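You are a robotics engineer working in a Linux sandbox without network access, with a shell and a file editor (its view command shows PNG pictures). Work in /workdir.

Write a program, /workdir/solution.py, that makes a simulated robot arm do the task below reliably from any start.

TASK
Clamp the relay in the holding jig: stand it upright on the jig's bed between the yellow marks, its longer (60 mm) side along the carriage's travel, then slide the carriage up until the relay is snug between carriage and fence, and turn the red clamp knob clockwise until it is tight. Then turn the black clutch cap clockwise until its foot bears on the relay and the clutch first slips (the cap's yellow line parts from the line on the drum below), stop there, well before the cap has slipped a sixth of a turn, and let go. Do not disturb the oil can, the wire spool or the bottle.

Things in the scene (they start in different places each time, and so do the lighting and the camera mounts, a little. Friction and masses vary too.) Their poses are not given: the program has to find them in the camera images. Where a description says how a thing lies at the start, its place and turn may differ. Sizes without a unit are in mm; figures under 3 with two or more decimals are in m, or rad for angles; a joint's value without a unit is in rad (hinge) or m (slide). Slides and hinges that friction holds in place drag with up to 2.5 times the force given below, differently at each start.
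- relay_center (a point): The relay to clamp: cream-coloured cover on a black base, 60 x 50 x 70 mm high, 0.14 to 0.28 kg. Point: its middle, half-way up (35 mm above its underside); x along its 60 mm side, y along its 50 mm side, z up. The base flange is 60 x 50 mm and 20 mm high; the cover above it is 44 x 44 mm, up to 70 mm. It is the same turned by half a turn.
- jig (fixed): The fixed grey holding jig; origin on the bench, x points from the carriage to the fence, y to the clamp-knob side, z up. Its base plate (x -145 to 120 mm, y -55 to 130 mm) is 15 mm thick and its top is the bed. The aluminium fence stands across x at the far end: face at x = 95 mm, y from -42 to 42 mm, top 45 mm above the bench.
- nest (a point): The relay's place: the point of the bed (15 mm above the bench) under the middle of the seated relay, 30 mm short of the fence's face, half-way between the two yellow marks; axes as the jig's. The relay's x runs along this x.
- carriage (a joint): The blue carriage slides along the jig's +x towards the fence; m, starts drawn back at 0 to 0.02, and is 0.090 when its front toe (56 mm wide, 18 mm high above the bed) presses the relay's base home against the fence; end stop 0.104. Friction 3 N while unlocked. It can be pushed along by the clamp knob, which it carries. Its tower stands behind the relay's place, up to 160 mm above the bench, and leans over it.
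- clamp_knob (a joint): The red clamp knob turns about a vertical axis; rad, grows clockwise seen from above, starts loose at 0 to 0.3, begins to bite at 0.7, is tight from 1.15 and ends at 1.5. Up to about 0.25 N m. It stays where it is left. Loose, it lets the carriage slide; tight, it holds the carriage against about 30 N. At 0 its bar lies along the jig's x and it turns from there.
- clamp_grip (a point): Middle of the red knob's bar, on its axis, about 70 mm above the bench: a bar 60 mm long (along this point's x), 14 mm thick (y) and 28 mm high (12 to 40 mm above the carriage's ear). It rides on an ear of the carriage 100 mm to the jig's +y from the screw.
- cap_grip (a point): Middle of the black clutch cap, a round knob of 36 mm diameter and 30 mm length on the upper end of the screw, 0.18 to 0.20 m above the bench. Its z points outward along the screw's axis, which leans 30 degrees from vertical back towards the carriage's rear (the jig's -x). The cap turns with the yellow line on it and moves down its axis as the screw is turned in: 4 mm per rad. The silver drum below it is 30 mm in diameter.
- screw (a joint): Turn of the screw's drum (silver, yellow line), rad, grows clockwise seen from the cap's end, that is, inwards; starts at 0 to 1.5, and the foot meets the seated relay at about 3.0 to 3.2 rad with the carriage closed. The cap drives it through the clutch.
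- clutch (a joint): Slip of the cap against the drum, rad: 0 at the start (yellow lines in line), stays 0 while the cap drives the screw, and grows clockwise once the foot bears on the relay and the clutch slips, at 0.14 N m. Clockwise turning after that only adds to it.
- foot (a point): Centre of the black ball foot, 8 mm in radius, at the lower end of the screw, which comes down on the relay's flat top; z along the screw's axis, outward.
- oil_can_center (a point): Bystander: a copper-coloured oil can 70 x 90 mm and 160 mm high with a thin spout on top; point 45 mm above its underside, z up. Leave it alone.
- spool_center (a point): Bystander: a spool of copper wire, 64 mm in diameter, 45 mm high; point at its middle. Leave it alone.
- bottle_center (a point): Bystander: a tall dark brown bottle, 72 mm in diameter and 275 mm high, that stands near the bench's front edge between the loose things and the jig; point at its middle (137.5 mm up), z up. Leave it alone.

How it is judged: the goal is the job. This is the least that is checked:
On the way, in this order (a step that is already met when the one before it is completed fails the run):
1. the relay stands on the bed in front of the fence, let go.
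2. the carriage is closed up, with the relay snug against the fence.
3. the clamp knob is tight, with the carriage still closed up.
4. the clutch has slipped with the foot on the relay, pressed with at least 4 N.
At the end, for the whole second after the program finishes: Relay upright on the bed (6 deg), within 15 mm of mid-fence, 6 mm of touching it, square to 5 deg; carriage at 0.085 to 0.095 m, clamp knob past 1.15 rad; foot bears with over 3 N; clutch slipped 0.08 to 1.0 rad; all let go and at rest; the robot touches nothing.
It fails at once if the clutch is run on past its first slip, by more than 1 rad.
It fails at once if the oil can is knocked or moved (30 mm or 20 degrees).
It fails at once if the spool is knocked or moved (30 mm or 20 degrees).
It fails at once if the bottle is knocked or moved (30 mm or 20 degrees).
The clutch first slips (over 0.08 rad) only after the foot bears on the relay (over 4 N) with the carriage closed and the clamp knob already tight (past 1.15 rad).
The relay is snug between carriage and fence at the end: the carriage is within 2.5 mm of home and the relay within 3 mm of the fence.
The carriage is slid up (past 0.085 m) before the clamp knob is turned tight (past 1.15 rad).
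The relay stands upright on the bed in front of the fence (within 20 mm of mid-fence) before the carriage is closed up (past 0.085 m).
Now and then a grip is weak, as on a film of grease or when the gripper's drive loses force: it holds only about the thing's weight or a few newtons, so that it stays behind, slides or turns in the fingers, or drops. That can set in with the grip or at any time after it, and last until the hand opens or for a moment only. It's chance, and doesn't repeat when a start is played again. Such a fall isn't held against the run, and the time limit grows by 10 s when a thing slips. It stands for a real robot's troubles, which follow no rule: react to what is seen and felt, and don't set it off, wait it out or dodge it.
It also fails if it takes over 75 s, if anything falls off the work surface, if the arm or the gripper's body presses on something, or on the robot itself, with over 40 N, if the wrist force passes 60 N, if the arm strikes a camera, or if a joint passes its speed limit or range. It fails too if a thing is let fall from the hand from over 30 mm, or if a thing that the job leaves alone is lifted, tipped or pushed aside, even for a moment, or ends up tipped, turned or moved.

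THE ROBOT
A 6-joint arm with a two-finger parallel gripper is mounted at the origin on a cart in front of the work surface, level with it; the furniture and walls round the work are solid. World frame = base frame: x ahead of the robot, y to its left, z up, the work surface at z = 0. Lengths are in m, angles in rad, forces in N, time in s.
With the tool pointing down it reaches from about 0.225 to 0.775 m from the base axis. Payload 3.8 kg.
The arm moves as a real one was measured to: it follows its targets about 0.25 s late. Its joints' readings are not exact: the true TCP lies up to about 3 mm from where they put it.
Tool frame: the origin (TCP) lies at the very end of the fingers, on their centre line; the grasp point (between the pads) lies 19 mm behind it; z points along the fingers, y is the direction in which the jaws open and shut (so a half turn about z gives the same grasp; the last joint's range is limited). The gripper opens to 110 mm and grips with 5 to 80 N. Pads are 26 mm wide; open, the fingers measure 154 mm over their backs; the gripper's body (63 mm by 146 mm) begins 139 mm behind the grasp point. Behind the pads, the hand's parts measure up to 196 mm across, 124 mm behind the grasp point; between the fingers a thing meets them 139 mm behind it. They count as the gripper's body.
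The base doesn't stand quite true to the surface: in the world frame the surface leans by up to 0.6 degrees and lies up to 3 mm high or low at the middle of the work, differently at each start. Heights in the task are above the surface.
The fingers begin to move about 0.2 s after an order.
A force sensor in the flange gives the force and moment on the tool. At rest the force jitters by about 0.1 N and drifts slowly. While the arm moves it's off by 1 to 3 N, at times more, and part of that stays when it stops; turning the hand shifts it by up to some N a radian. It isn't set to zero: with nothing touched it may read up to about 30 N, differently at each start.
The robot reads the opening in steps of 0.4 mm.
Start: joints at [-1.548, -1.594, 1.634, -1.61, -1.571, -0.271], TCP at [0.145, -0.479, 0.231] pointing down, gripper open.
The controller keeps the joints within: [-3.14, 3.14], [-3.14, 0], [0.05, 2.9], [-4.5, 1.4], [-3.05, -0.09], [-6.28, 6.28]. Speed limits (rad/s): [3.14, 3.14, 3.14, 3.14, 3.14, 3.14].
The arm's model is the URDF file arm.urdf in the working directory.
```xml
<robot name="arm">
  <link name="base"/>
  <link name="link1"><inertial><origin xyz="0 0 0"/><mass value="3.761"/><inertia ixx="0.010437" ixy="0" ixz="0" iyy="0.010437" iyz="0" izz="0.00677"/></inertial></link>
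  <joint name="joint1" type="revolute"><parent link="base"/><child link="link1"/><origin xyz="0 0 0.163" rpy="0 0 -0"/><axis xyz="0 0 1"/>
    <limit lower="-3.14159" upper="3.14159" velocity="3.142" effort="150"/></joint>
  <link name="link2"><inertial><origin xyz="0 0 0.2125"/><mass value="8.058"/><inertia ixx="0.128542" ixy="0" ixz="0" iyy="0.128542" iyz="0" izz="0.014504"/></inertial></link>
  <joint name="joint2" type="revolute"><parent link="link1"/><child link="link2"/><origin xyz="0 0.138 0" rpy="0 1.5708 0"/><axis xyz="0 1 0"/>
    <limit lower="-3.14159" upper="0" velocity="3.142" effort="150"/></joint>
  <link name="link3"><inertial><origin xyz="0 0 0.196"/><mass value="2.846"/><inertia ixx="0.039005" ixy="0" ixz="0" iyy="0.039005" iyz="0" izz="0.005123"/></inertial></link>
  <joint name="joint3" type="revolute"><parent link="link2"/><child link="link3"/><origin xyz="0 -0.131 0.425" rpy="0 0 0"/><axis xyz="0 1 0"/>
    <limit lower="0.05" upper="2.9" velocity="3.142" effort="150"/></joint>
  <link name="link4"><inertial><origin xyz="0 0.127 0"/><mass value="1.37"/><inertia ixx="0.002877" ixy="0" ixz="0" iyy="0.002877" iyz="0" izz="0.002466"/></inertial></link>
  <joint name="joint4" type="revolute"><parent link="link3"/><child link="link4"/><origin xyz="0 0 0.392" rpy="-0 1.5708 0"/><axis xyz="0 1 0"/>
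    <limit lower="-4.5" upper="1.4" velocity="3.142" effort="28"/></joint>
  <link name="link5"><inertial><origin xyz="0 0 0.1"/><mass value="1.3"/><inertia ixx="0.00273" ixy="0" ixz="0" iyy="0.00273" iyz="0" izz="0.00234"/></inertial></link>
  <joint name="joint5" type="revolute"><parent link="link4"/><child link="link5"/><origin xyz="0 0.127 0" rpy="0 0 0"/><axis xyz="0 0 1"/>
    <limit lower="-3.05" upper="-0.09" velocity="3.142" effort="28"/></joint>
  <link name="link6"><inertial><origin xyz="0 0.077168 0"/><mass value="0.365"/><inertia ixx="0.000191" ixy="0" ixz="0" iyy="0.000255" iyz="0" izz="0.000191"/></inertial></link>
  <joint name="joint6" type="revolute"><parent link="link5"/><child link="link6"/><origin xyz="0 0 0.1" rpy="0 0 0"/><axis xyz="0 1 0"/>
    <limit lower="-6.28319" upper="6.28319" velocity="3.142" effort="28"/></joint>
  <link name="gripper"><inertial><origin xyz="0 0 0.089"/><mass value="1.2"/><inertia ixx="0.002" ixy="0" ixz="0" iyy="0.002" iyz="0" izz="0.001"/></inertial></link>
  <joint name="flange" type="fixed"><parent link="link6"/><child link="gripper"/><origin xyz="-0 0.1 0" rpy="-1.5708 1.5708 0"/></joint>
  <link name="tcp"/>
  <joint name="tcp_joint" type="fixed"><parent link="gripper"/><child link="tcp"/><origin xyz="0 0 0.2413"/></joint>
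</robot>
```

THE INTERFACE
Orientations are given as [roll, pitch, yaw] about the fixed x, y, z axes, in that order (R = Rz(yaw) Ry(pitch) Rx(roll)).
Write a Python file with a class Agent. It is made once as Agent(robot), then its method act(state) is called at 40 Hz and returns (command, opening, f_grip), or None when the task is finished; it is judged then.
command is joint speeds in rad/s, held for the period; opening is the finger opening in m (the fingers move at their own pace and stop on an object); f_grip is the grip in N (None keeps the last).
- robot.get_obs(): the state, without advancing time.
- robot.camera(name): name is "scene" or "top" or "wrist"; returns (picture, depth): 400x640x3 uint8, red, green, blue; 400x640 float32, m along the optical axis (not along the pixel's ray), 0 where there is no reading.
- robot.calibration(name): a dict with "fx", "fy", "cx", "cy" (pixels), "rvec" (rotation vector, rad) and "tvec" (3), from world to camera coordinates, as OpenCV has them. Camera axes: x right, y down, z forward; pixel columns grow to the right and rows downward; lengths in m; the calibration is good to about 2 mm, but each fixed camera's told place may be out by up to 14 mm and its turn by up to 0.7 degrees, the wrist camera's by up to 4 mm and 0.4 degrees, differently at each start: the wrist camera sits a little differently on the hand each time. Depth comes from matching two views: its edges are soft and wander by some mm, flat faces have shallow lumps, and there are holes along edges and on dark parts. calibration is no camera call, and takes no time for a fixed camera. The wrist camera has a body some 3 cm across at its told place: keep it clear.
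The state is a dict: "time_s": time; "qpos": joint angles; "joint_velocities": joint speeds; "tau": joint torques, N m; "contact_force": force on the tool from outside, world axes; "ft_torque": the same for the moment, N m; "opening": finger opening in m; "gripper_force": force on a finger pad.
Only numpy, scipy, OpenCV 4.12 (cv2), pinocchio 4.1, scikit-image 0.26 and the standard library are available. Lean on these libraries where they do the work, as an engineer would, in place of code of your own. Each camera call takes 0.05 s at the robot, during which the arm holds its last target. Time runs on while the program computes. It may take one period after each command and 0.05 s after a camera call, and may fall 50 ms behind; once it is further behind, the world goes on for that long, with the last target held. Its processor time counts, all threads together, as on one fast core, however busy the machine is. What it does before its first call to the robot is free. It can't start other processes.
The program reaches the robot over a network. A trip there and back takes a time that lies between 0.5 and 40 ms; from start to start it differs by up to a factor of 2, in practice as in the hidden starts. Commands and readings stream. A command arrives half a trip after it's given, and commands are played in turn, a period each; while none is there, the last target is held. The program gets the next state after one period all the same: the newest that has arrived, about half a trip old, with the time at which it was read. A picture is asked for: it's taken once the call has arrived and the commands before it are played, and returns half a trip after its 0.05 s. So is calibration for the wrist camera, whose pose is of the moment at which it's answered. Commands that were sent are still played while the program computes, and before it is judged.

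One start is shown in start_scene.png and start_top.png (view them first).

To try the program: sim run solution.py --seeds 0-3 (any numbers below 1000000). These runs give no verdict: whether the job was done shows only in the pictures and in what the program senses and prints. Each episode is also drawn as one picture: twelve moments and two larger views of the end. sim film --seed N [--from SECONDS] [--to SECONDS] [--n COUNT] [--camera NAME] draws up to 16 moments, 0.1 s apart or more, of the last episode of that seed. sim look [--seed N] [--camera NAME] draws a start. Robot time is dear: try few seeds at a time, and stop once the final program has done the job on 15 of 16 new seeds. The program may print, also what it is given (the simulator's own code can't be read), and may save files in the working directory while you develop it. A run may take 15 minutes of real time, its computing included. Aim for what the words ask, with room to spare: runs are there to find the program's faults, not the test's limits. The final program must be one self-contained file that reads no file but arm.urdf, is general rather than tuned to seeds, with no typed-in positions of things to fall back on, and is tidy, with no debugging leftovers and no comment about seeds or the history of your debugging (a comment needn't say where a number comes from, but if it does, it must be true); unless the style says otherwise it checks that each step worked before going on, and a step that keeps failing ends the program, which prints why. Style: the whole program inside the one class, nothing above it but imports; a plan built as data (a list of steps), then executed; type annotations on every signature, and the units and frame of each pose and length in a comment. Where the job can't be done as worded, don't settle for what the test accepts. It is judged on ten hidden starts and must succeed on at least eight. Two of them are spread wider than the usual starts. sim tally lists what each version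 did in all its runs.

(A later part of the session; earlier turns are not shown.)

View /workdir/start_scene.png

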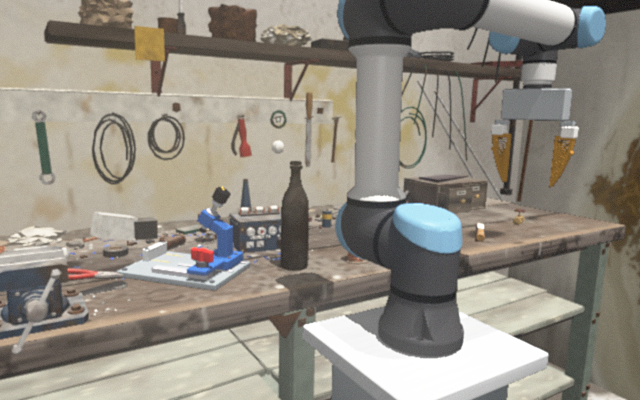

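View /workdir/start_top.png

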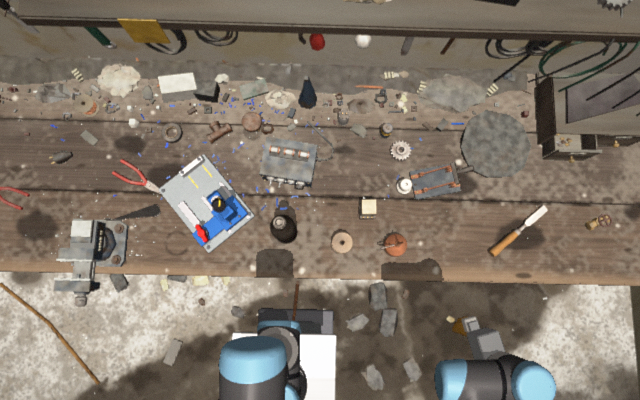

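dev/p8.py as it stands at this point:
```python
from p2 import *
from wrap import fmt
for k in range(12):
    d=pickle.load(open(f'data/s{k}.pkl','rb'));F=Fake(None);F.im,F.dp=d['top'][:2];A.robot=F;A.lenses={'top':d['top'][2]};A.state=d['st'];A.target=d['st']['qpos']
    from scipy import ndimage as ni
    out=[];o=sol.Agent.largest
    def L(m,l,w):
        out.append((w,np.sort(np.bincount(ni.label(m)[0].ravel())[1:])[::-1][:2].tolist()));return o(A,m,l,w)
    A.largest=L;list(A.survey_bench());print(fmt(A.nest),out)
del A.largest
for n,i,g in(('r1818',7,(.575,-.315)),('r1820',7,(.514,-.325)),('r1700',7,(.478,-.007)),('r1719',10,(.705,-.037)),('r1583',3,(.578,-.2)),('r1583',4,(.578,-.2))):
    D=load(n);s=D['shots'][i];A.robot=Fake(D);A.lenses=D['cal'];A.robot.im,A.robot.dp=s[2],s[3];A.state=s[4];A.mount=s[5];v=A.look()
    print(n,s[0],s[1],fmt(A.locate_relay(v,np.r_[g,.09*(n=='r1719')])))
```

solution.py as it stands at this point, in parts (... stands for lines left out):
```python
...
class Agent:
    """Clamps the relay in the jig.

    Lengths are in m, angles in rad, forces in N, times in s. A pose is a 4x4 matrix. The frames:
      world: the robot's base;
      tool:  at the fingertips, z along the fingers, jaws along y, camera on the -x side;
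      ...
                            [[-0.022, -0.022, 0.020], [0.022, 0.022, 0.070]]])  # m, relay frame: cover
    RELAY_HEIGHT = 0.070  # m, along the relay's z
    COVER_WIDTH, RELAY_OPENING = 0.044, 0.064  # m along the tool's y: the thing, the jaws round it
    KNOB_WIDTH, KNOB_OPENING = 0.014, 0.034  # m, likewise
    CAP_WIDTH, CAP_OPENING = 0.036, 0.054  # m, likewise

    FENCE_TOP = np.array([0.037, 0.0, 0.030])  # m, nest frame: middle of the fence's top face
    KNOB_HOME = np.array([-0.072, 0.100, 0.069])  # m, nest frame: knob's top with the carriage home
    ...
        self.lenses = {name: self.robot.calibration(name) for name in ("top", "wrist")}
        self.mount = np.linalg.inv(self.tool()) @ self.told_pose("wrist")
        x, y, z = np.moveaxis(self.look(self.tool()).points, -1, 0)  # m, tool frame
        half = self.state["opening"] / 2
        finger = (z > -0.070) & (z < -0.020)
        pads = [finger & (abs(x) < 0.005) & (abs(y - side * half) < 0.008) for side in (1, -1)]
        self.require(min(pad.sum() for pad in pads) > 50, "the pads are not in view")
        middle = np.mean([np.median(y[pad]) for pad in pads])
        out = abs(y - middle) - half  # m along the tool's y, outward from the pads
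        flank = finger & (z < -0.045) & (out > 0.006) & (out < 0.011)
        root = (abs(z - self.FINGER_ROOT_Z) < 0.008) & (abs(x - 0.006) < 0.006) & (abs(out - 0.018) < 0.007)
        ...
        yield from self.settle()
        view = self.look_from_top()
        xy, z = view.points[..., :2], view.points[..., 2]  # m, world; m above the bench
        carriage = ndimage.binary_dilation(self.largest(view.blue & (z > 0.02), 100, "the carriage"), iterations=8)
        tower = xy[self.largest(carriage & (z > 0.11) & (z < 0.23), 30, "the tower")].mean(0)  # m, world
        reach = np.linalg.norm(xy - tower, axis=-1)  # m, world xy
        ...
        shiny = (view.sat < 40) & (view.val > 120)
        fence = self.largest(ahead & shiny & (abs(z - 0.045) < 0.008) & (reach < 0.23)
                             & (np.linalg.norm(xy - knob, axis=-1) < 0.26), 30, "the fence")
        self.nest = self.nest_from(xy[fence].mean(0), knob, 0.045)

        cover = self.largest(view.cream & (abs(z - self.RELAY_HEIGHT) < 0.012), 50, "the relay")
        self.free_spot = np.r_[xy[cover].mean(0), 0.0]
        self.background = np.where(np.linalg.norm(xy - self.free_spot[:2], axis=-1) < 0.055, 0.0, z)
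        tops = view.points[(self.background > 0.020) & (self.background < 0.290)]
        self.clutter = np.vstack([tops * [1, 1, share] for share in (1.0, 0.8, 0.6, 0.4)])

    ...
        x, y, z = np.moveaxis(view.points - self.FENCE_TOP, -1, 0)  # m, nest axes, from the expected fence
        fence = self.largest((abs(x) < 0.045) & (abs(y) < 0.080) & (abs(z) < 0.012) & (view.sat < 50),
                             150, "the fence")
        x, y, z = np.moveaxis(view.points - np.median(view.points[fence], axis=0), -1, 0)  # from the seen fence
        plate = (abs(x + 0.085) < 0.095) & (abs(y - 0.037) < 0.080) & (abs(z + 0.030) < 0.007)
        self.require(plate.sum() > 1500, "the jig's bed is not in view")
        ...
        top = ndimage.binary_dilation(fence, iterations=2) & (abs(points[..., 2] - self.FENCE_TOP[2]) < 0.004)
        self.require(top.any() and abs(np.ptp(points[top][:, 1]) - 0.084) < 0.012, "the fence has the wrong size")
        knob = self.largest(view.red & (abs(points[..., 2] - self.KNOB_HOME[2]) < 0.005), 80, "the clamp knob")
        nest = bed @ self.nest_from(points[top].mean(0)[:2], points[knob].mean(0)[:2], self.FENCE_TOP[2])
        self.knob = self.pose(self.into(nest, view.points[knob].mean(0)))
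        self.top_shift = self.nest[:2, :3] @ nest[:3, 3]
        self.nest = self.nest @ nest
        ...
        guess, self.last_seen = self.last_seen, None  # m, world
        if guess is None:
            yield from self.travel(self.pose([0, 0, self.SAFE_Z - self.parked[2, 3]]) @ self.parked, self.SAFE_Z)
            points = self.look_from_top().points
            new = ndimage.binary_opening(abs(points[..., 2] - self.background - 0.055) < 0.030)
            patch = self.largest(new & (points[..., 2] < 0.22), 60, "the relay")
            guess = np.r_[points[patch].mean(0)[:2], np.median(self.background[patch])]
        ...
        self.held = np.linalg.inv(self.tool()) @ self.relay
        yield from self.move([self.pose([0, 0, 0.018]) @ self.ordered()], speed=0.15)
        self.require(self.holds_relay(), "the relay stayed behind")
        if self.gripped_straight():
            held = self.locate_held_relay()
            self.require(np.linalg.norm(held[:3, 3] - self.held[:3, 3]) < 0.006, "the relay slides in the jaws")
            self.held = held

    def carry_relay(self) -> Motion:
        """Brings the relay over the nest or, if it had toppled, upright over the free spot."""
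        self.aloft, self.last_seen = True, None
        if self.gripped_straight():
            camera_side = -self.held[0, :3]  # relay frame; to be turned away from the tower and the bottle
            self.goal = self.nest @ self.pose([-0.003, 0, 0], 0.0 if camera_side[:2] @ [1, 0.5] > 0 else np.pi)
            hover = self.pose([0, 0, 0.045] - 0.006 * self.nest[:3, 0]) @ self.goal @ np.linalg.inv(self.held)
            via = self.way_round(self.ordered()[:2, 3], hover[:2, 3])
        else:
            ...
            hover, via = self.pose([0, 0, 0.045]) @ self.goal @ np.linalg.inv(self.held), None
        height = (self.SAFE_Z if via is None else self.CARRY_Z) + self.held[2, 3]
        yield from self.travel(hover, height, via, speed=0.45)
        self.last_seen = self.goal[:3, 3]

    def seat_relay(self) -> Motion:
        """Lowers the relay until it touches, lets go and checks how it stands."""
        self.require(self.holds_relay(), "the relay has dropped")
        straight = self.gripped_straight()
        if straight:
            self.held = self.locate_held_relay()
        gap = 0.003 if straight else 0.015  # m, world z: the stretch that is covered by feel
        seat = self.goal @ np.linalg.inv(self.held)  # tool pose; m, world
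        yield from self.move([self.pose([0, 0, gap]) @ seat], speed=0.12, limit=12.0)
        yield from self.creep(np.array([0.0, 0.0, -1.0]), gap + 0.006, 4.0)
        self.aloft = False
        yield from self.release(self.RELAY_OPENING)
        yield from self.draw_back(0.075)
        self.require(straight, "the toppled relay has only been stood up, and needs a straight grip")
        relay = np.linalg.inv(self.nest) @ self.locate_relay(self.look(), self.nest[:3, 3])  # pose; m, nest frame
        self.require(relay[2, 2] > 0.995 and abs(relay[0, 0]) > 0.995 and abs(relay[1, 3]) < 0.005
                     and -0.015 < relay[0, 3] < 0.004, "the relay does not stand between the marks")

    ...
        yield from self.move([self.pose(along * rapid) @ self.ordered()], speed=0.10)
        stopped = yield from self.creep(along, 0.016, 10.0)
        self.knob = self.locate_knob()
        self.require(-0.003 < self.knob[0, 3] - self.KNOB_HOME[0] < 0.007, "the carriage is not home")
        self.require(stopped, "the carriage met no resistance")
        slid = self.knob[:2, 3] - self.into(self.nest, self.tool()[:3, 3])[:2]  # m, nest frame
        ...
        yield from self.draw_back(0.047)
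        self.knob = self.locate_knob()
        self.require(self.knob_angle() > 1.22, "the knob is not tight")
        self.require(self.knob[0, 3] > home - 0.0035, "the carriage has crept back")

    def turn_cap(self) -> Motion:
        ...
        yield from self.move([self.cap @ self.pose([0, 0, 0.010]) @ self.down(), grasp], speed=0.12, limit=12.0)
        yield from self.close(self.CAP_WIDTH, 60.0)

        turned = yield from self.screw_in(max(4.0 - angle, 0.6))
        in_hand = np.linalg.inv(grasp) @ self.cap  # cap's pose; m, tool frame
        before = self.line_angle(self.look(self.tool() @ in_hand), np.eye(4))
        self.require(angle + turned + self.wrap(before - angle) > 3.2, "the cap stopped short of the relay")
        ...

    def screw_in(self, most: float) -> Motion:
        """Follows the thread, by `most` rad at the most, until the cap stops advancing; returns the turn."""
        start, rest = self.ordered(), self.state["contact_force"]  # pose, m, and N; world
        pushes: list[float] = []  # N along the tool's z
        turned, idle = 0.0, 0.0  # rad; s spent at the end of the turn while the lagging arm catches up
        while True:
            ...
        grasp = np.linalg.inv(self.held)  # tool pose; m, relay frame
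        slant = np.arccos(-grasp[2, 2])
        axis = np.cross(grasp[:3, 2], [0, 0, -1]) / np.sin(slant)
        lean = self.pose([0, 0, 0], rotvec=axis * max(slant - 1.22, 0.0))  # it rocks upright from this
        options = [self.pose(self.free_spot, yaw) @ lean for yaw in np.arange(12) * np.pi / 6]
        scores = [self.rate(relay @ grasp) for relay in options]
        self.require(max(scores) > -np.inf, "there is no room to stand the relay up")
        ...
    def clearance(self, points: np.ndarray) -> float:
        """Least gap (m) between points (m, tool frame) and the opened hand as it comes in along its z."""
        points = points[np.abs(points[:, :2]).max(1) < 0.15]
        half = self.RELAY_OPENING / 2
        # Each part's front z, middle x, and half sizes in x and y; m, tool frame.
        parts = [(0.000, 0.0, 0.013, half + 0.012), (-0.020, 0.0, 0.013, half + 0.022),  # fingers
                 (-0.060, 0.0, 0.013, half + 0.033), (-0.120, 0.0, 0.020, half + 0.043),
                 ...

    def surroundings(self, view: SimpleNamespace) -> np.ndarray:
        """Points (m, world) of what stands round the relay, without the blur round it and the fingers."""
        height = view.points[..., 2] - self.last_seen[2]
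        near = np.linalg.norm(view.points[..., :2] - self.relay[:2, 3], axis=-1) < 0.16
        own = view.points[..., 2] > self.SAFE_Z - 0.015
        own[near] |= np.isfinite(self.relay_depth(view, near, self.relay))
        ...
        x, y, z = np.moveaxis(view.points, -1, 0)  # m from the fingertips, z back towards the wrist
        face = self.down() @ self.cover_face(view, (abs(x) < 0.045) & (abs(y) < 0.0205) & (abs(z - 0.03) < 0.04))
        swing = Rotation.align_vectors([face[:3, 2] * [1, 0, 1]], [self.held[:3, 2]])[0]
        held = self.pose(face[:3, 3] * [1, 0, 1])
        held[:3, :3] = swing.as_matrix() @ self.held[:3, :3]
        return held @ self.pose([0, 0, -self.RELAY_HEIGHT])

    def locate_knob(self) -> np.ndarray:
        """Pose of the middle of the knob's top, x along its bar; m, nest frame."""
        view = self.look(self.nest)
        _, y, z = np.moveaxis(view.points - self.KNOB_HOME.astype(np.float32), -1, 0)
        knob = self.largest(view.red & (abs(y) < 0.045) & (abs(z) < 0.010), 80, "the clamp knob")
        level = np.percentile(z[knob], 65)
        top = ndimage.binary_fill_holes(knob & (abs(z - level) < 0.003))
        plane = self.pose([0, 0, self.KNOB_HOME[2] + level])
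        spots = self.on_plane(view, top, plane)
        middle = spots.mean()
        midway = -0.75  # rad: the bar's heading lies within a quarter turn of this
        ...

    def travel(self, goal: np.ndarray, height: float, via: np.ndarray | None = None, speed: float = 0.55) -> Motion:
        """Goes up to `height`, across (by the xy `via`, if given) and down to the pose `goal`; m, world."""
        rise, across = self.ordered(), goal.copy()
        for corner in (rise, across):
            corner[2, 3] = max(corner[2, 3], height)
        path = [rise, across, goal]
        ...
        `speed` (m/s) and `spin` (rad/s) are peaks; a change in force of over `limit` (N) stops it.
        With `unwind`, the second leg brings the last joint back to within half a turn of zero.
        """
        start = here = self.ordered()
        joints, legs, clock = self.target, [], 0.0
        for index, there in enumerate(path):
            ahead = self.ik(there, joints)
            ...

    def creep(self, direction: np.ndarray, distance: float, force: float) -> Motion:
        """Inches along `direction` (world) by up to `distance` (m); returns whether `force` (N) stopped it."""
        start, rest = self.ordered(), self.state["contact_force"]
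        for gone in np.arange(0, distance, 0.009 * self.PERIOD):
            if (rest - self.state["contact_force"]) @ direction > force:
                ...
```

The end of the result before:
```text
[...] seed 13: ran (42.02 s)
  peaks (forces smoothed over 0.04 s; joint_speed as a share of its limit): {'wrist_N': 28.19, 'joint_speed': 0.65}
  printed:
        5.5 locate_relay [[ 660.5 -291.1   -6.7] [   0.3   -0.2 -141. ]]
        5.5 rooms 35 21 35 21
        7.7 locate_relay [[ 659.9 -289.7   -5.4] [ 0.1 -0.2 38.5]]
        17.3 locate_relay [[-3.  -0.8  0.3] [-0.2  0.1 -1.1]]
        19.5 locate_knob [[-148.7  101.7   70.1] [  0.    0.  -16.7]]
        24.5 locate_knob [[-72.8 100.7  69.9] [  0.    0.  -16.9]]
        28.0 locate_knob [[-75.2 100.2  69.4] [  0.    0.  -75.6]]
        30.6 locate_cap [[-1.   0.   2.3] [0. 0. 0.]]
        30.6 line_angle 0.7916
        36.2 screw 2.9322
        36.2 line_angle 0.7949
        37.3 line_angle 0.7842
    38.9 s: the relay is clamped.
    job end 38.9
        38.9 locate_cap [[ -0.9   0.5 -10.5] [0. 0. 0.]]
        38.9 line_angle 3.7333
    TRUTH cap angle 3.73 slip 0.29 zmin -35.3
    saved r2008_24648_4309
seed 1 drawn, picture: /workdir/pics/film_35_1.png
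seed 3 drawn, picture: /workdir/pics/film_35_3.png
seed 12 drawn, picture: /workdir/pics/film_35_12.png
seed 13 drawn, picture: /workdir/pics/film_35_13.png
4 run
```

```bash
cd /workdir; python - <<'E'
s=open('solution.py').read()
def R(a,b):
    global s
    assert s.count(a)==1,a
    s=s.replace(a,b)
def B(a,b,new):
    global s
    i=s.index(a);j=s.index(b,i);s=s[:i]+new+s[j:]
B("        carriage = ndimage","        self.nest = self.nest_from(xy",'''        carriage = xy[self.largest(view.blue & (z > 0.020), 100, "the carriage")].mean(0)  # m, world
        bar = view.red & (abs(z - 0.075) < 0.025) & (np.linalg.norm(xy - carriage, axis=-1) < 0.15)
        knob = xy[self.largest(bar, 15, "the clamp knob")].mean(0)  # m, world
        leftward = (knob - carriage) / np.linalg.norm(knob - carriage)
        ahead = (xy - carriage) @ [leftward[1], -leftward[0]] > 0.05
        shiny = (view.sat < 40) & (view.val > 120)
        fence = self.largest(ahead & shiny & (abs(z - 0.045) < 0.008) & (np.linalg.norm(xy - knob, axis=-1) < 0.27),
                             30, "the fence")
''')
R("-0.003 < self.knob[0, 3]","-0.0045 < self.knob[0, 3]")
R("home - 0.0035","home - 0.004")
R('''    Lengths are in m, angles in rad, forces in N, times in s. A pose is a 4x4 matrix. The frames:''','''    Lengths are in m, angles in rad, forces in N, times in s. A pose is a 4x4 matrix; an offset
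    that multiplies a pose from the right is in that pose's frame, from the left in the world's.
    The frames:''')
R("  # m, likewise\n    CAP_WIDTH","  # m along the tool's y, likewise\n    CAP_WIDTH")
R("0.036, 0.054  # m, likewise","0.036, 0.054  # m along the tool's y, likewise")
R("self.pose([-0.003, 0, 0], 0.0 if camera_side[:2] @ [1, 0.5] > 0 else np.pi)\n","self.pose([-0.003, 0, 0], 0.0 if camera_side[:2] @ [1, 0.5] > 0 else np.pi)\n")
B("        if self.gripped_straight():\n            camera_side","        self.last_seen = self.goal",'''        straight = self.gripped_straight()
        if straight:
            camera_side = -self.held[0, :3]  # relay frame; to be turned away from the tower and the bottle
            yaw = 0.0 if camera_side[:2] @ [1, 0.5] > 0 else np.pi
            self.goal = self.nest @ self.pose([-0.003, 0, 0], yaw)  # m, world; just off the fence
        else:
            self.goal = self.choose_standing_pose()
        lift = self.pose([0, 0, 0.045] - 0.006 * self.nest[:3, 0])  # m, world
        hover = lift @ self.goal @ np.linalg.inv(self.held)  # tool pose; m, world
        via = self.way_round(self.ordered()[:2, 3], hover[:2, 3]) if straight else None
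        height = (self.SAFE_Z if via is None else self.CARRY_Z) + self.held[2, 3]  # m, world z of the tool
        yield from self.travel(hover, height, via, speed=0.45)
''')
R("            held = self.locate_held_relay()\n            self.require","            held = self.locate_held_relay()  # pose; m, tool frame\n            self.require")
R('''        nest = bed @ self.nest_from(points[top].mean(0)[:2], points[knob].mean(0)[:2], self.FENCE_TOP[2])
''','''        on_bed = self.nest_from(points[top].mean(0)[:2], points[knob].mean(0)[:2], self.FENCE_TOP[2])
        nest = bed @ on_bed  # pose; m, rough nest frame
''')
R("axis=0), -1, 0)  # from the seen fence","axis=0), -1, 0)  # m, from the seen one")
R("        tops = view.points[(self.background > 0.020) & (self.background < 0.290)]","        tops = view.points[(self.background > 0.020) & (self.background < 0.290)]  # m, world")
R("points = self.look_from_top().points\n","points = self.look_from_top().points  # m, world xy and height above the bench\n")
R("        half = self.state[\"opening\"] / 2\n","        half = self.state[\"opening\"] / 2  # m along the tool's y\n")
R("for pad in pads])\n","for pad in pads])  # m, tool y\n")
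R("for yaw in np.arange(12) * np.pi / 6]","for yaw in np.arange(12) * np.pi / 6]  # m, world")
R("# it rocks upright from this","# relay frame; it rocks upright from this")
R("[::2, :2]\n","[::2, :2]  # m, world xy\n")
R("        half = self.RELAY_OPENING / 2\n","        half = self.RELAY_OPENING / 2  # m along the tool's y\n")
R("height = view.points[..., 2] - self.last_seen[2]\n","height = view.points[..., 2] - self.last_seen[2]  # m, world z above the relay's support\n")
R("self.KNOB_HOME.astype(np.float32), -1, 0)\n","self.KNOB_HOME.astype(np.float32), -1, 0)  # m from home, nest axes\n")
R("plane = self.pose([0, 0, self.KNOB_HOME[2] + level])\n","plane = self.pose([0, 0, self.KNOB_HOME[2] + level])  # m, nest frame\n")
R("        held = self.pose(face[:3, 3] * [1, 0, 1])\n","        held = self.pose(face[:3, 3] * [1, 0, 1])  # of the cover's top, centred by the jaws; m, tool frame\n")
R("rise, across = self.ordered(), goal.copy()\n","rise, across = self.ordered(), goal.copy()  # poses; m, world\n")
R("start = here = self.ordered()\n","start = here = self.ordered()  # poses; m, world\n")
R('''        start, rest = self.ordered(), self.state["contact_force"]
''','''        start, rest = self.ordered(), self.state["contact_force"]  # pose, m, and N; world
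''')
R("        turned = yield from self.screw_in(max(4.0 - angle, 0.6))\n","        turned = yield from self.screw_in(max(4.0 - angle, 0.6))  # rad; the foot is down well before 4.0\n")
open('solution.py','w').write(s)
E
awk 'length>120{print FILENAME": "FNR}' solution.py; python dev/p8.py | cut -c1-190; sed -n 1,345p solution.py
```

```text
[[644. 185.  15.] [ 0.   0.  17.6]] [('the carriage', [785, 65]), ('the clamp knob', [115]), ('the fence', [92, 6]), ('the relay', [169, 21])]
[[608.1 205.5  15. ] [ 0.   0.  22.4]] [('the carriage', [765, 51]), ('the clamp knob', [107]), ('the fence', [84, 5]), ('the relay', [155, 35])]
[[609.6 184.5  15. ] [ 0.   0.  34.6]] [('the carriage', [777, 71]), ('the clamp knob', [96]), ('the fence', [80, 6]), ('the relay', [168, 15])]
[[642.6 254.1  15. ] [ 0.   0.  42.9]] [('the carriage', [815, 77]), ('the clamp knob', [115]), ('the fence', [82, 3]), ('the relay', [175, 61])]
[[587.7 218.5  15. ] [ 0.   0.  22.2]] [('the carriage', [866, 53]), ('the clamp knob', [109]), ('the fence', [90, 1]), ('the relay', [182, 40])]
[[624.7 194.7  15. ] [ 0.   0.  25.2]] [('the carriage', [757, 59]), ('the clamp knob', [101]), ('the fence', [83, 5]), ('the relay', [178, 31])]
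[[607.7 199.6  15. ] [ 0.   0.  28.8]] [('the carriage', [723, 62]), ('the clamp knob', [101]), ('the fence', [67, 2]), ('the relay', [174, 20])]
[[632.5 278.2  15. ] [ 0.   0.  25.2]] [('the carriage', [937, 54]), ('the clamp knob', [114]), ('the fence', [97, 1]), ('the relay', [197, 12])]
[[607.5 293.1  15. ] [ 0.   0.  39.4]] [('the carriage', [819, 66]), ('the clamp knob', [106]), ('the fence', [86, 2]), ('the relay', [171, 31])]
[[586.6 183.1  15. ] [ 0.   0.  23.3]] [('the carriage', [806, 50]), ('the clamp knob', [96]), ('the fence', [87, 3]), ('the relay', [164, 41])]
[[665.2 252.7  15. ] [ 0.   0.  39.2]] [('the carriage', [830, 70]), ('the clamp knob', [98]), ('the fence', [83, 2]), ('the relay', [184, 30])]
[[564.  170.5  15. ] [ 0.   0.  20.8]] [('the carriage', [738, 82]), ('the clamp knob', [108]), ('the fence', [100, 3]), ('the relay', [173, 22])]
r1818 find relay wrist [[ 564.8 -276.    23.7] [93.8 -0.   8.6]]
r1820 find relay wrist [[ 489.8 -325.5   20.2] [93.3 -0.1 88.6]]
r1700 find relay wrist [[494.7 -29.1  24. ] [  92.9   -0.3 -142.1]]
r1719 find relay wrist [[705.2 -37.6  88. ] [-0.2 -0.2 19.1]]
r1583 find relay wrist [[ 577.9 -205.9    0.7] [  -0.8   -0.4 -154.9]]
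r1583 pick relay wrist [[ 578.8 -207.2    0.6] [ 0.3  0.5 23.6]]
from collections.abc import Callable, Generator
from contextlib import suppress
from types import SimpleNamespace
from typing import Any

import cv2
import numpy as np
import pinocchio as pin
from scipy import ndimage
from scipy.spatial.transform import Rotation


class Agent:
    """Clamps the relay in the jig.

    Lengths are in m, angles in rad, forces in N, times in s. A pose is a 4x4 matrix; an offset
    that multiplies a pose from the right is in that pose's frame, from the left in the world's.
    The frames:
      world: the robot's base;
      tool:  at the fingertips, z along the fingers, jaws along y, camera on the -x side;
      nest:  on the bed under the seated relay's middle, x towards the fence, y towards the knob;
      relay: at the middle of its underside, x along the 60 mm side, z up through the cover;
      cap:   at the middle of its end face, z outward along the screw, y as the nest's.
    Every action is a generator that yields one joint target per control period, and raises
    RuntimeError with the reason if it sees or feels that it has not worked.
    """

    Motion = Generator[np.ndarray, None, Any]
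    Step = tuple[str, Callable[[], Motion], str]

    PERIOD = 0.025  # s
    JOINT_SPEED = 2.6  # rad/s, the most that is ever commanded
    TRIES = 4  # failures of one step that end the program

    SAFE_Z = 0.310  # m, world: whatever is this high clears the bottle
    CARRY_Z = 0.195  # m, world: clears everything but the bottle and the jig's cap
    OVER_JIG_Z = 0.250  # m, world: clears the jig's cap

    FINGER_SIDE_X = -0.0103  # m, tool frame: the fingers' face towards the camera
    FINGER_ROOT_Z = -0.124  # m, tool frame: the face of the carriers on which the fingers sit

    RELAY_BOXES = np.array([[[-0.030, -0.025, 0.000], [0.030, 0.025, 0.020]],  # m, relay frame: flange
                            [[-0.022, -0.022, 0.020], [0.022, 0.022, 0.070]]])  # m, relay frame: cover
    RELAY_HEIGHT = 0.070  # m, along the relay's z
    COVER_WIDTH, RELAY_OPENING = 0.044, 0.064  # m along the tool's y: the thing, the jaws round it
    KNOB_WIDTH, KNOB_OPENING = 0.014, 0.034  # m along the tool's y, likewise
    CAP_WIDTH, CAP_OPENING = 0.036, 0.054  # m along the tool's y, likewise

    FENCE_TOP = np.array([0.037, 0.0, 0.030])  # m, nest frame: middle of the fence's top face
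    KNOB_HOME = np.array([-0.072, 0.100, 0.069])  # m, nest frame: knob's top with the carriage home
    CAP_HOME = np.array([-0.076, 0.0, 0.191])  # m, nest frame: cap's end, about, with the carriage home
    SCREW_LEAN = np.pi / 6  # rad from the nest's z towards its -x
    SCREW_LEAD = 0.004  # m/rad along the cap's -z
    KNOB_TIGHT = 1.34  # rad clockwise, between where the knob is tight and its end stop

    def __init__(self, robot: Any) -> None:
        self.robot = robot
        self.model = pin.buildModelFromUrdf("arm.urdf")
        self.data = self.model.createData()
        self.tcp_id = self.model.getFrameId("tcp")
        self.state: dict[str, Any] = {}
        self.lenses: dict[str, dict[str, Any]] = {}
        self.target = np.zeros(6)  # rad, the joint target that the controller holds
        self.opening = 0.110  # m along the tool's y, as ordered
        self.grip = 40.0  # N, as ordered
        self.mount = np.eye(4)  # wrist camera's pose; m, tool frame
        self.parked = np.eye(4)  # tool pose out of the top camera's way; m, world
        self.top_shift = np.zeros(2)  # m, world xy: correction to what the top camera measures
        self.background = np.zeros((0, 0))  # m above the bench, per top camera pixel, without the relay
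        self.clutter = np.zeros((0, 3))  # m, world: points of what stands on the bench, without the relay
        self.nearby = np.zeros((0, 3))  # m, world: likewise round the relay, from the wrist camera
        self.free_spot = np.zeros(3)  # m, world: where the relay stood at the start
        self.last_seen: np.ndarray | None = None  # m, world: point under the relay; None once it is lost
        self.relay = np.eye(4)  # pose; m, world
        self.held = np.eye(4)  # relay's pose; m, tool frame
        self.aloft = False  # the relay is being carried, so the jaws must stay shut
        self.goal = np.eye(4)  # pose in which the carried relay is to be set down; m, world
        self.nest = np.eye(4)  # pose; m, world
        self.knob = np.eye(4)  # pose of the middle of the knob's top, x along its bar; m, nest frame
        self.cap = np.eye(4)  # pose; m, world
        self.slips_felt = 0  # how often the clutch has been run into its slip
        self.routine = self.execute(self.plan())

    # ---------------------------------------------------------------- plan

    def plan(self) -> list[Step]:
        """The steps in order: name, action, and the step to go back to if it fails."""
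        return [
            ("calibrate", self.calibrate_wrist_camera, "calibrate"),
            ("survey", self.survey_bench, "survey"),
            ("measure jig", self.measure_jig, "measure jig"),
            ("find relay", self.find_relay, "find relay"),
            ("pick relay", self.pick_relay, "find relay"),
            ("carry relay", self.carry_relay, "find relay"),
            ("seat relay", self.seat_relay, "find relay"),
            ("close carriage", self.close_carriage, "close carriage"),
            ("tighten knob", self.tighten_knob, "close carriage"),
            ("turn cap", self.turn_cap, "turn cap"),
        ]

    def execute(self, steps: list[Step]) -> Motion:
        names = [name for name, _, _ in steps]
        failures = dict.fromkeys(names, 0)
        index = 0
        while index < len(steps):
            name, action, resume = steps[index]
            try:
                yield from action()
                index += 1
            except RuntimeError as reason:
                failures[name] += 1
                print(f"{self.state['time_s']:.1f} s: '{name}' failed: {reason}.")
                yield from self.back_out()
                if failures[name] == self.TRIES:
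                    print(f"Giving up: '{name}' failed {self.TRIES} times, the last time because {reason}.")
                    return
                index = names.index("carry relay" if self.aloft else resume)
        print(f"{self.state['time_s']:.1f} s: the relay is clamped.")

    def act(self, state: dict[str, Any]) -> tuple[np.ndarray, float, float] | None:
        if not self.state:
            self.target = np.array(state["qpos"], dtype=float)
            self.parked = self.ordered()
        self.state = state
        joints = next(self.routine, None)
        if joints is None:
            return None
        speed = (joints - self.target) / self.PERIOD
        speed /= max(1.0, np.abs(speed).max() / self.JOINT_SPEED)
        self.target = self.target + speed * self.PERIOD
        return speed, self.opening, self.grip

    @staticmethod
    def require(condition: Any, reason: str) -> None:
        if not condition:
            raise RuntimeError(reason)

    def back_out(self) -> Motion:
        """After a failure: lets go of anything but the carried relay, and draws the hand back."""
        carrying, self.aloft = self.aloft and self.holds_relay(), False
        if self.opening == 0.0 and not carrying:
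            yield from self.release(min(self.state["opening"] + 0.020, 0.110))
        if self.ordered()[2, 3] < self.CARRY_Z + 0.015:
            with suppress(RuntimeError):  # out of reach: the next step starts by rising anyway
                yield from self.draw_back(0.055)
        self.aloft = carrying and self.holds_relay()

    # ---------------------------------------------------------------- steps: getting bearings

    def calibrate_wrist_camera(self) -> Motion:
        """Corrects the camera's told place on the hand by where it sees the open fingers."""
        yield from self.settle()
        self.lenses = {name: self.robot.calibration(name) for name in ("top", "wrist")}
        self.mount = np.linalg.inv(self.tool()) @ self.told_pose("wrist")
        x, y, z = np.moveaxis(self.look(self.tool()).points, -1, 0)  # m, tool frame
        half = self.state["opening"] / 2  # m along the tool's y
        finger = (z > -0.070) & (z < -0.020)
        pads = [finger & (abs(x) < 0.005) & (abs(y - side * half) < 0.008) for side in (1, -1)]
        self.require(min(pad.sum() for pad in pads) > 50, "the pads are not in view")
        middle = np.mean([np.median(y[pad]) for pad in pads])  # m, tool y
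        out = abs(y - middle) - half  # m along the tool's y, outward from the pads
        flank = finger & (z < -0.045) & (out > 0.006) & (out < 0.011)
        root = (abs(z - self.FINGER_ROOT_Z) < 0.008) & (abs(x - 0.006) < 0.006) & (abs(out - 0.018) < 0.007)
        self.require(min(flank.sum(), root.sum()) > 50, "the fingers are not in view")
        self.mount[:3, 3] -= [np.median(x[flank]) - self.FINGER_SIDE_X, middle,
                              np.median(z[root]) - self.FINGER_ROOT_Z]

    def survey_bench(self) -> Motion:
        """Finds the jig, the relay and the clutter roughly, from the top camera."""
        yield from self.settle()
        view = self.look_from_top()
        xy, z = view.points[..., :2], view.points[..., 2]  # m, world; m above the bench
        carriage = xy[self.largest(view.blue & (z > 0.020), 100, "the carriage")].mean(0)  # m, world
        bar = view.red & (abs(z - 0.075) < 0.025) & (np.linalg.norm(xy - carriage, axis=-1) < 0.15)
        knob = xy[self.largest(bar, 15, "the clamp knob")].mean(0)  # m, world
        leftward = (knob - carriage) / np.linalg.norm(knob - carriage)
        ahead = (xy - carriage) @ [leftward[1], -leftward[0]] > 0.05
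        shiny = (view.sat < 40) & (view.val > 120)
        fence = self.largest(ahead & shiny & (abs(z - 0.045) < 0.008) & (np.linalg.norm(xy - knob, axis=-1) < 0.27),
                             30, "the fence")
        self.nest = self.nest_from(xy[fence].mean(0), knob, 0.045)

        cover = self.largest(view.cream & (abs(z - self.RELAY_HEIGHT) < 0.012), 50, "the relay")
        self.free_spot = np.r_[xy[cover].mean(0), 0.0]
        self.background = np.where(np.linalg.norm(xy - self.free_spot[:2], axis=-1) < 0.055, 0.0, z)
        tops = view.points[(self.background > 0.020) & (self.background < 0.290)]  # m, world
        self.clutter = np.vstack([tops * [1, 1, share] for share in (1.0, 0.8, 0.6, 0.4)])

    def measure_jig(self) -> Motion:
        """Refines the nest's pose with the wrist camera, from the bed, the fence and the knob."""
        above = self.nest @ self.pose([-0.145, 0.030, self.SAFE_Z - 0.015]) @ self.down()  # m, world
        yield from self.travel(above, self.SAFE_Z)
        view = self.look(self.nest)
        x, y, z = np.moveaxis(view.points - self.FENCE_TOP, -1, 0)  # m, nest axes, from the expected fence
        fence = self.largest((abs(x) < 0.045) & (abs(y) < 0.080) & (abs(z) < 0.012) & (view.sat < 50),
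                             150, "the fence")
        x, y, z = np.moveaxis(view.points - np.median(view.points[fence], axis=0), -1, 0)  # m, from the seen one
        plate = (abs(x + 0.085) < 0.095) & (abs(y - 0.037) < 0.080) & (abs(z + 0.030) < 0.007)
        self.require(plate.sum() > 1500, "the jig's bed is not in view")
        bed = self.fit_plane(view.points[plate], 0.002)  # pose; m, rough nest frame
        points = self.into(bed, view.points)  # m, the bed's frame
        top = ndimage.binary_dilation(fence, iterations=2) & (abs(points[..., 2] - self.FENCE_TOP[2]) < 0.004)
        self.require(top.any() and abs(np.ptp(points[top][:, 1]) - 0.084) < 0.012, "the fence has the wrong size")
        knob = self.largest(view.red & (abs(points[..., 2] - self.KNOB_HOME[2]) < 0.005), 80, "the clamp knob")
        on_bed = self.nest_from(points[top].mean(0)[:2], points[knob].mean(0)[:2], self.FENCE_TOP[2])
        nest = bed @ on_bed  # pose; m, rough nest frame
        self.knob = self.pose(self.into(nest, view.points[knob].mean(0)))
        self.top_shift = self.nest[:2, :3] @ nest[:3, 3]
        self.nest = self.nest @ nest
        self.clutter[:, :2] += self.top_shift
        self.free_spot[:2] += self.top_shift
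        self.last_seen = self.free_spot

    # ---------------------------------------------------------------- steps: the relay

    def find_relay(self) -> Motion:
        """Measures the relay from above; a lost one is first sought with the top camera."""
        self.opening = self.RELAY_OPENING
        guess, self.last_seen = self.last_seen, None  # m, world
        if guess is None:
            yield from self.travel(self.pose([0, 0, self.SAFE_Z - self.parked[2, 3]]) @ self.parked, self.SAFE_Z)
            points = self.look_from_top().points  # m, world xy and height above the bench
            new = ndimage.binary_opening(abs(points[..., 2] - self.background - 0.055) < 0.030)
            patch = self.largest(new & (points[..., 2] < 0.22), 60, "the relay")
            guess = np.r_[points[patch].mean(0)[:2], np.median(self.background[patch])]
        facing = self.pose([*guess[:2], self.SAFE_Z], np.arctan2(guess[1], guess[0]))  # m, world
        yield from self.travel(facing @ self.pose([-0.030, 0, 0]) @ self.down(), self.SAFE_Z)
        view = self.look()
        self.relay = self.locate_relay(view, guess)
        self.last_seen = guess
        self.nearby = self.surroundings(view)

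    def pick_relay(self) -> Motion:
        """Grips the cover, lifts it a little and checks that it came along."""
        grasp = self.choose_grasp()  # tool pose; m, relay frame
        hover = self.pose([0, 0, -0.080])  # m, tool frame
        yield from self.travel(self.relay @ grasp @ hover, self.SAFE_Z)
        if self.relay[2, 2] > 0.8:
            closer = self.locate_relay(self.look(), self.last_seen)  # pose; m, world
            match = closer[:3, 0] @ self.relay[:3, 0]
            self.require(abs(match) > 0.95, "two looks at the relay disagree")
            self.relay = closer @ self.pose([0, 0, 0], 0.0 if match > 0 else np.pi)
        yield from self.move([self.relay @ grasp @ hover, self.relay @ grasp], speed=0.2, limit=12.0)
        yield from self.close(self.COVER_WIDTH, 50.0)
        self.held = np.linalg.inv(self.tool()) @ self.relay
        yield from self.move([self.pose([0, 0, 0.018]) @ self.ordered()], speed=0.15)
        self.require(self.holds_relay(), "the relay stayed behind")
        if self.gripped_straight():
            held = self.locate_held_relay()  # pose; m, tool frame
            self.require(np.linalg.norm(held[:3, 3] - self.held[:3, 3]) < 0.006, "the relay slides in the jaws")
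            self.held = held

    def carry_relay(self) -> Motion:
        """Brings the relay over the nest or, if it had toppled, upright over the free spot."""
        self.aloft, self.last_seen = True, None
        straight = self.gripped_straight()
        if straight:
            camera_side = -self.held[0, :3]  # relay frame; to be turned away from the tower and the bottle
            yaw = 0.0 if camera_side[:2] @ [1, 0.5] > 0 else np.pi
            self.goal = self.nest @ self.pose([-0.003, 0, 0], yaw)  # m, world; just off the fence
        else:
            self.goal = self.choose_standing_pose()
        lift = self.pose([0, 0, 0.045] - 0.006 * self.nest[:3, 0])  # m, world
        hover = lift @ self.goal @ np.linalg.inv(self.held)  # tool pose; m, world
        via = self.way_round(self.ordered()[:2, 3], hover[:2, 3]) if straight else None
        height = (self.SAFE_Z if via is None else self.CARRY_Z) + self.held[2, 3]  # m, world z of the tool
        yield from self.travel(hover, height, via, speed=0.45)
        self.last_seen = self.goal[:3, 3]

    def seat_relay(self) -> Motion:
        """Lowers the relay until it touches, lets go and checks how it stands."""
        self.require(self.holds_relay(), "the relay has dropped")
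        straight = self.gripped_straight()
        if straight:
            self.held = self.locate_held_relay()
        gap = 0.003 if straight else 0.015  # m, world z: the stretch that is covered by feel
        seat = self.goal @ np.linalg.inv(self.held)  # tool pose; m, world
        yield from self.move([self.pose([0, 0, gap]) @ seat], speed=0.12, limit=12.0)
        yield from self.creep(np.array([0.0, 0.0, -1.0]), gap + 0.006, 4.0)
        self.aloft = False
        yield from self.release(self.RELAY_OPENING)
        yield from self.draw_back(0.075)
        self.require(straight, "the toppled relay has only been stood up, and needs a straight grip")
        relay = np.linalg.inv(self.nest) @ self.locate_relay(self.look(), self.nest[:3, 3])  # pose; m, nest frame
        self.require(relay[2, 2] > 0.995 and abs(relay[0, 0]) > 0.995 and abs(relay[1, 3]) < 0.005
                     and -0.015 < relay[0, 3] < 0.004, "the relay does not stand between the marks")

    # ---------------------------------------------------------------- steps: the jig

    def close_carriage(self) -> Motion:
        """Grips the knob and pushes the carriage by it until the relay stops it."""
        self.opening = self.KNOB_OPENING
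        hover = self.pose([0, 0, 0.025]) @ self.down()  # tool pose; m, knob frame
        yield from self.travel(self.nest @ self.knob @ hover, self.OVER_JIG_Z)
        self.knob = self.locate_knob()
        grasp = self.nest @ self.knob @ self.pose([0, 0, -0.022]) @ self.down()  # tool pose; m, world
        yield from self.move([self.nest @ self.knob @ hover, grasp], speed=0.15, limit=12.0)
        yield from self.close(self.KNOB_WIDTH, 50.0)
        if self.knob_angle() > 0.55:
            yield from self.move([grasp @ self.pose([0, 0, 0], 0.35 - self.knob_angle())], spin=1.5)
        along = self.nest[:3, 0]
        rapid = max(self.KNOB_HOME[0] - self.knob[0, 3] - 0.007, -0.004)  # m along the nest's x
        yield from self.move([self.pose(along * rapid) @ self.ordered()], speed=0.10)
        stopped = yield from self.creep(along, 0.016, 10.0)
        self.knob = self.locate_knob()
        self.require(-0.0045 < self.knob[0, 3] - self.KNOB_HOME[0] < 0.007, "the carriage is not home")
        self.require(stopped, "the carriage met no resistance")
        slid = self.knob[:2, 3] - self.into(self.nest, self.tool()[:3, 3])[:2]  # m, nest frame
        self.require(np.linalg.norm(slid) < 0.004, "the knob slid in the jaws")

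    def tighten_knob(self) -> Motion:
        """Turns the knob while leaning on the carriage, lets go and checks both."""
        home = self.knob[0, 3]  # m, nest frame
        lean = self.pose(0.001 * self.nest[:3, 0])  # m, world
        turn = self.pose([0, 0, 0], self.KNOB_TIGHT - self.knob_angle())  # tool frame
        yield from self.move([lean @ self.ordered() @ turn], spin=1.5)
        yield from self.release(self.KNOB_OPENING)
        yield from self.draw_back(0.047)
        self.knob = self.locate_knob()
        self.require(self.knob_angle() > 1.22, "the knob is not tight")
        self.require(self.knob[0, 3] > home - 0.004, "the carriage has crept back")

    def turn_cap(self) -> Motion:
        """Screws the foot down until the clutch is felt to slip, and lets go.

        The hand advances with the thread. Once the clutch slips the cap turns on but no longer
        advances, so the force along the screw climbs sharply; the camera then confirms that it
        is the clutch that gives and not the grip.
        """
        self.require(self.slips_felt < 2, "another try could run the clutch on too far")
        self.opening = self.CAP_OPENING
        self.cap = self.nest @ self.pose(self.CAP_HOME) @ self.tilt(-self.SCREW_LEAN)
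        yield from self.travel(self.cap @ self.pose([0, 0, 0.030]) @ self.down(), self.OVER_JIG_Z)
        view = self.look(self.cap)
        end = self.locate_cap(view)  # pose; m, expected cap frame
        angle = self.line_angle(view, end)
        self.cap = self.cap @ end
        grasp = self.cap @ self.pose([0, 0, -0.025]) @ self.down()  # tool pose; m, world
        yield from self.move([self.cap @ self.pose([0, 0, 0.010]) @ self.down(), grasp], speed=0.12, limit=12.0)
        yield from self.close(self.CAP_WIDTH, 60.0)

        turned = yield from self.screw_in(max(4.0 - angle, 0.6))  # rad; the foot is down well before 4.0
        in_hand = np.linalg.inv(grasp) @ self.cap  # cap's pose; m, tool frame
        before = self.line_angle(self.look(self.tool() @ in_hand), np.eye(4))
        self.require(angle + turned + self.wrap(before - angle) > 3.2, "the cap stopped short of the relay")
```

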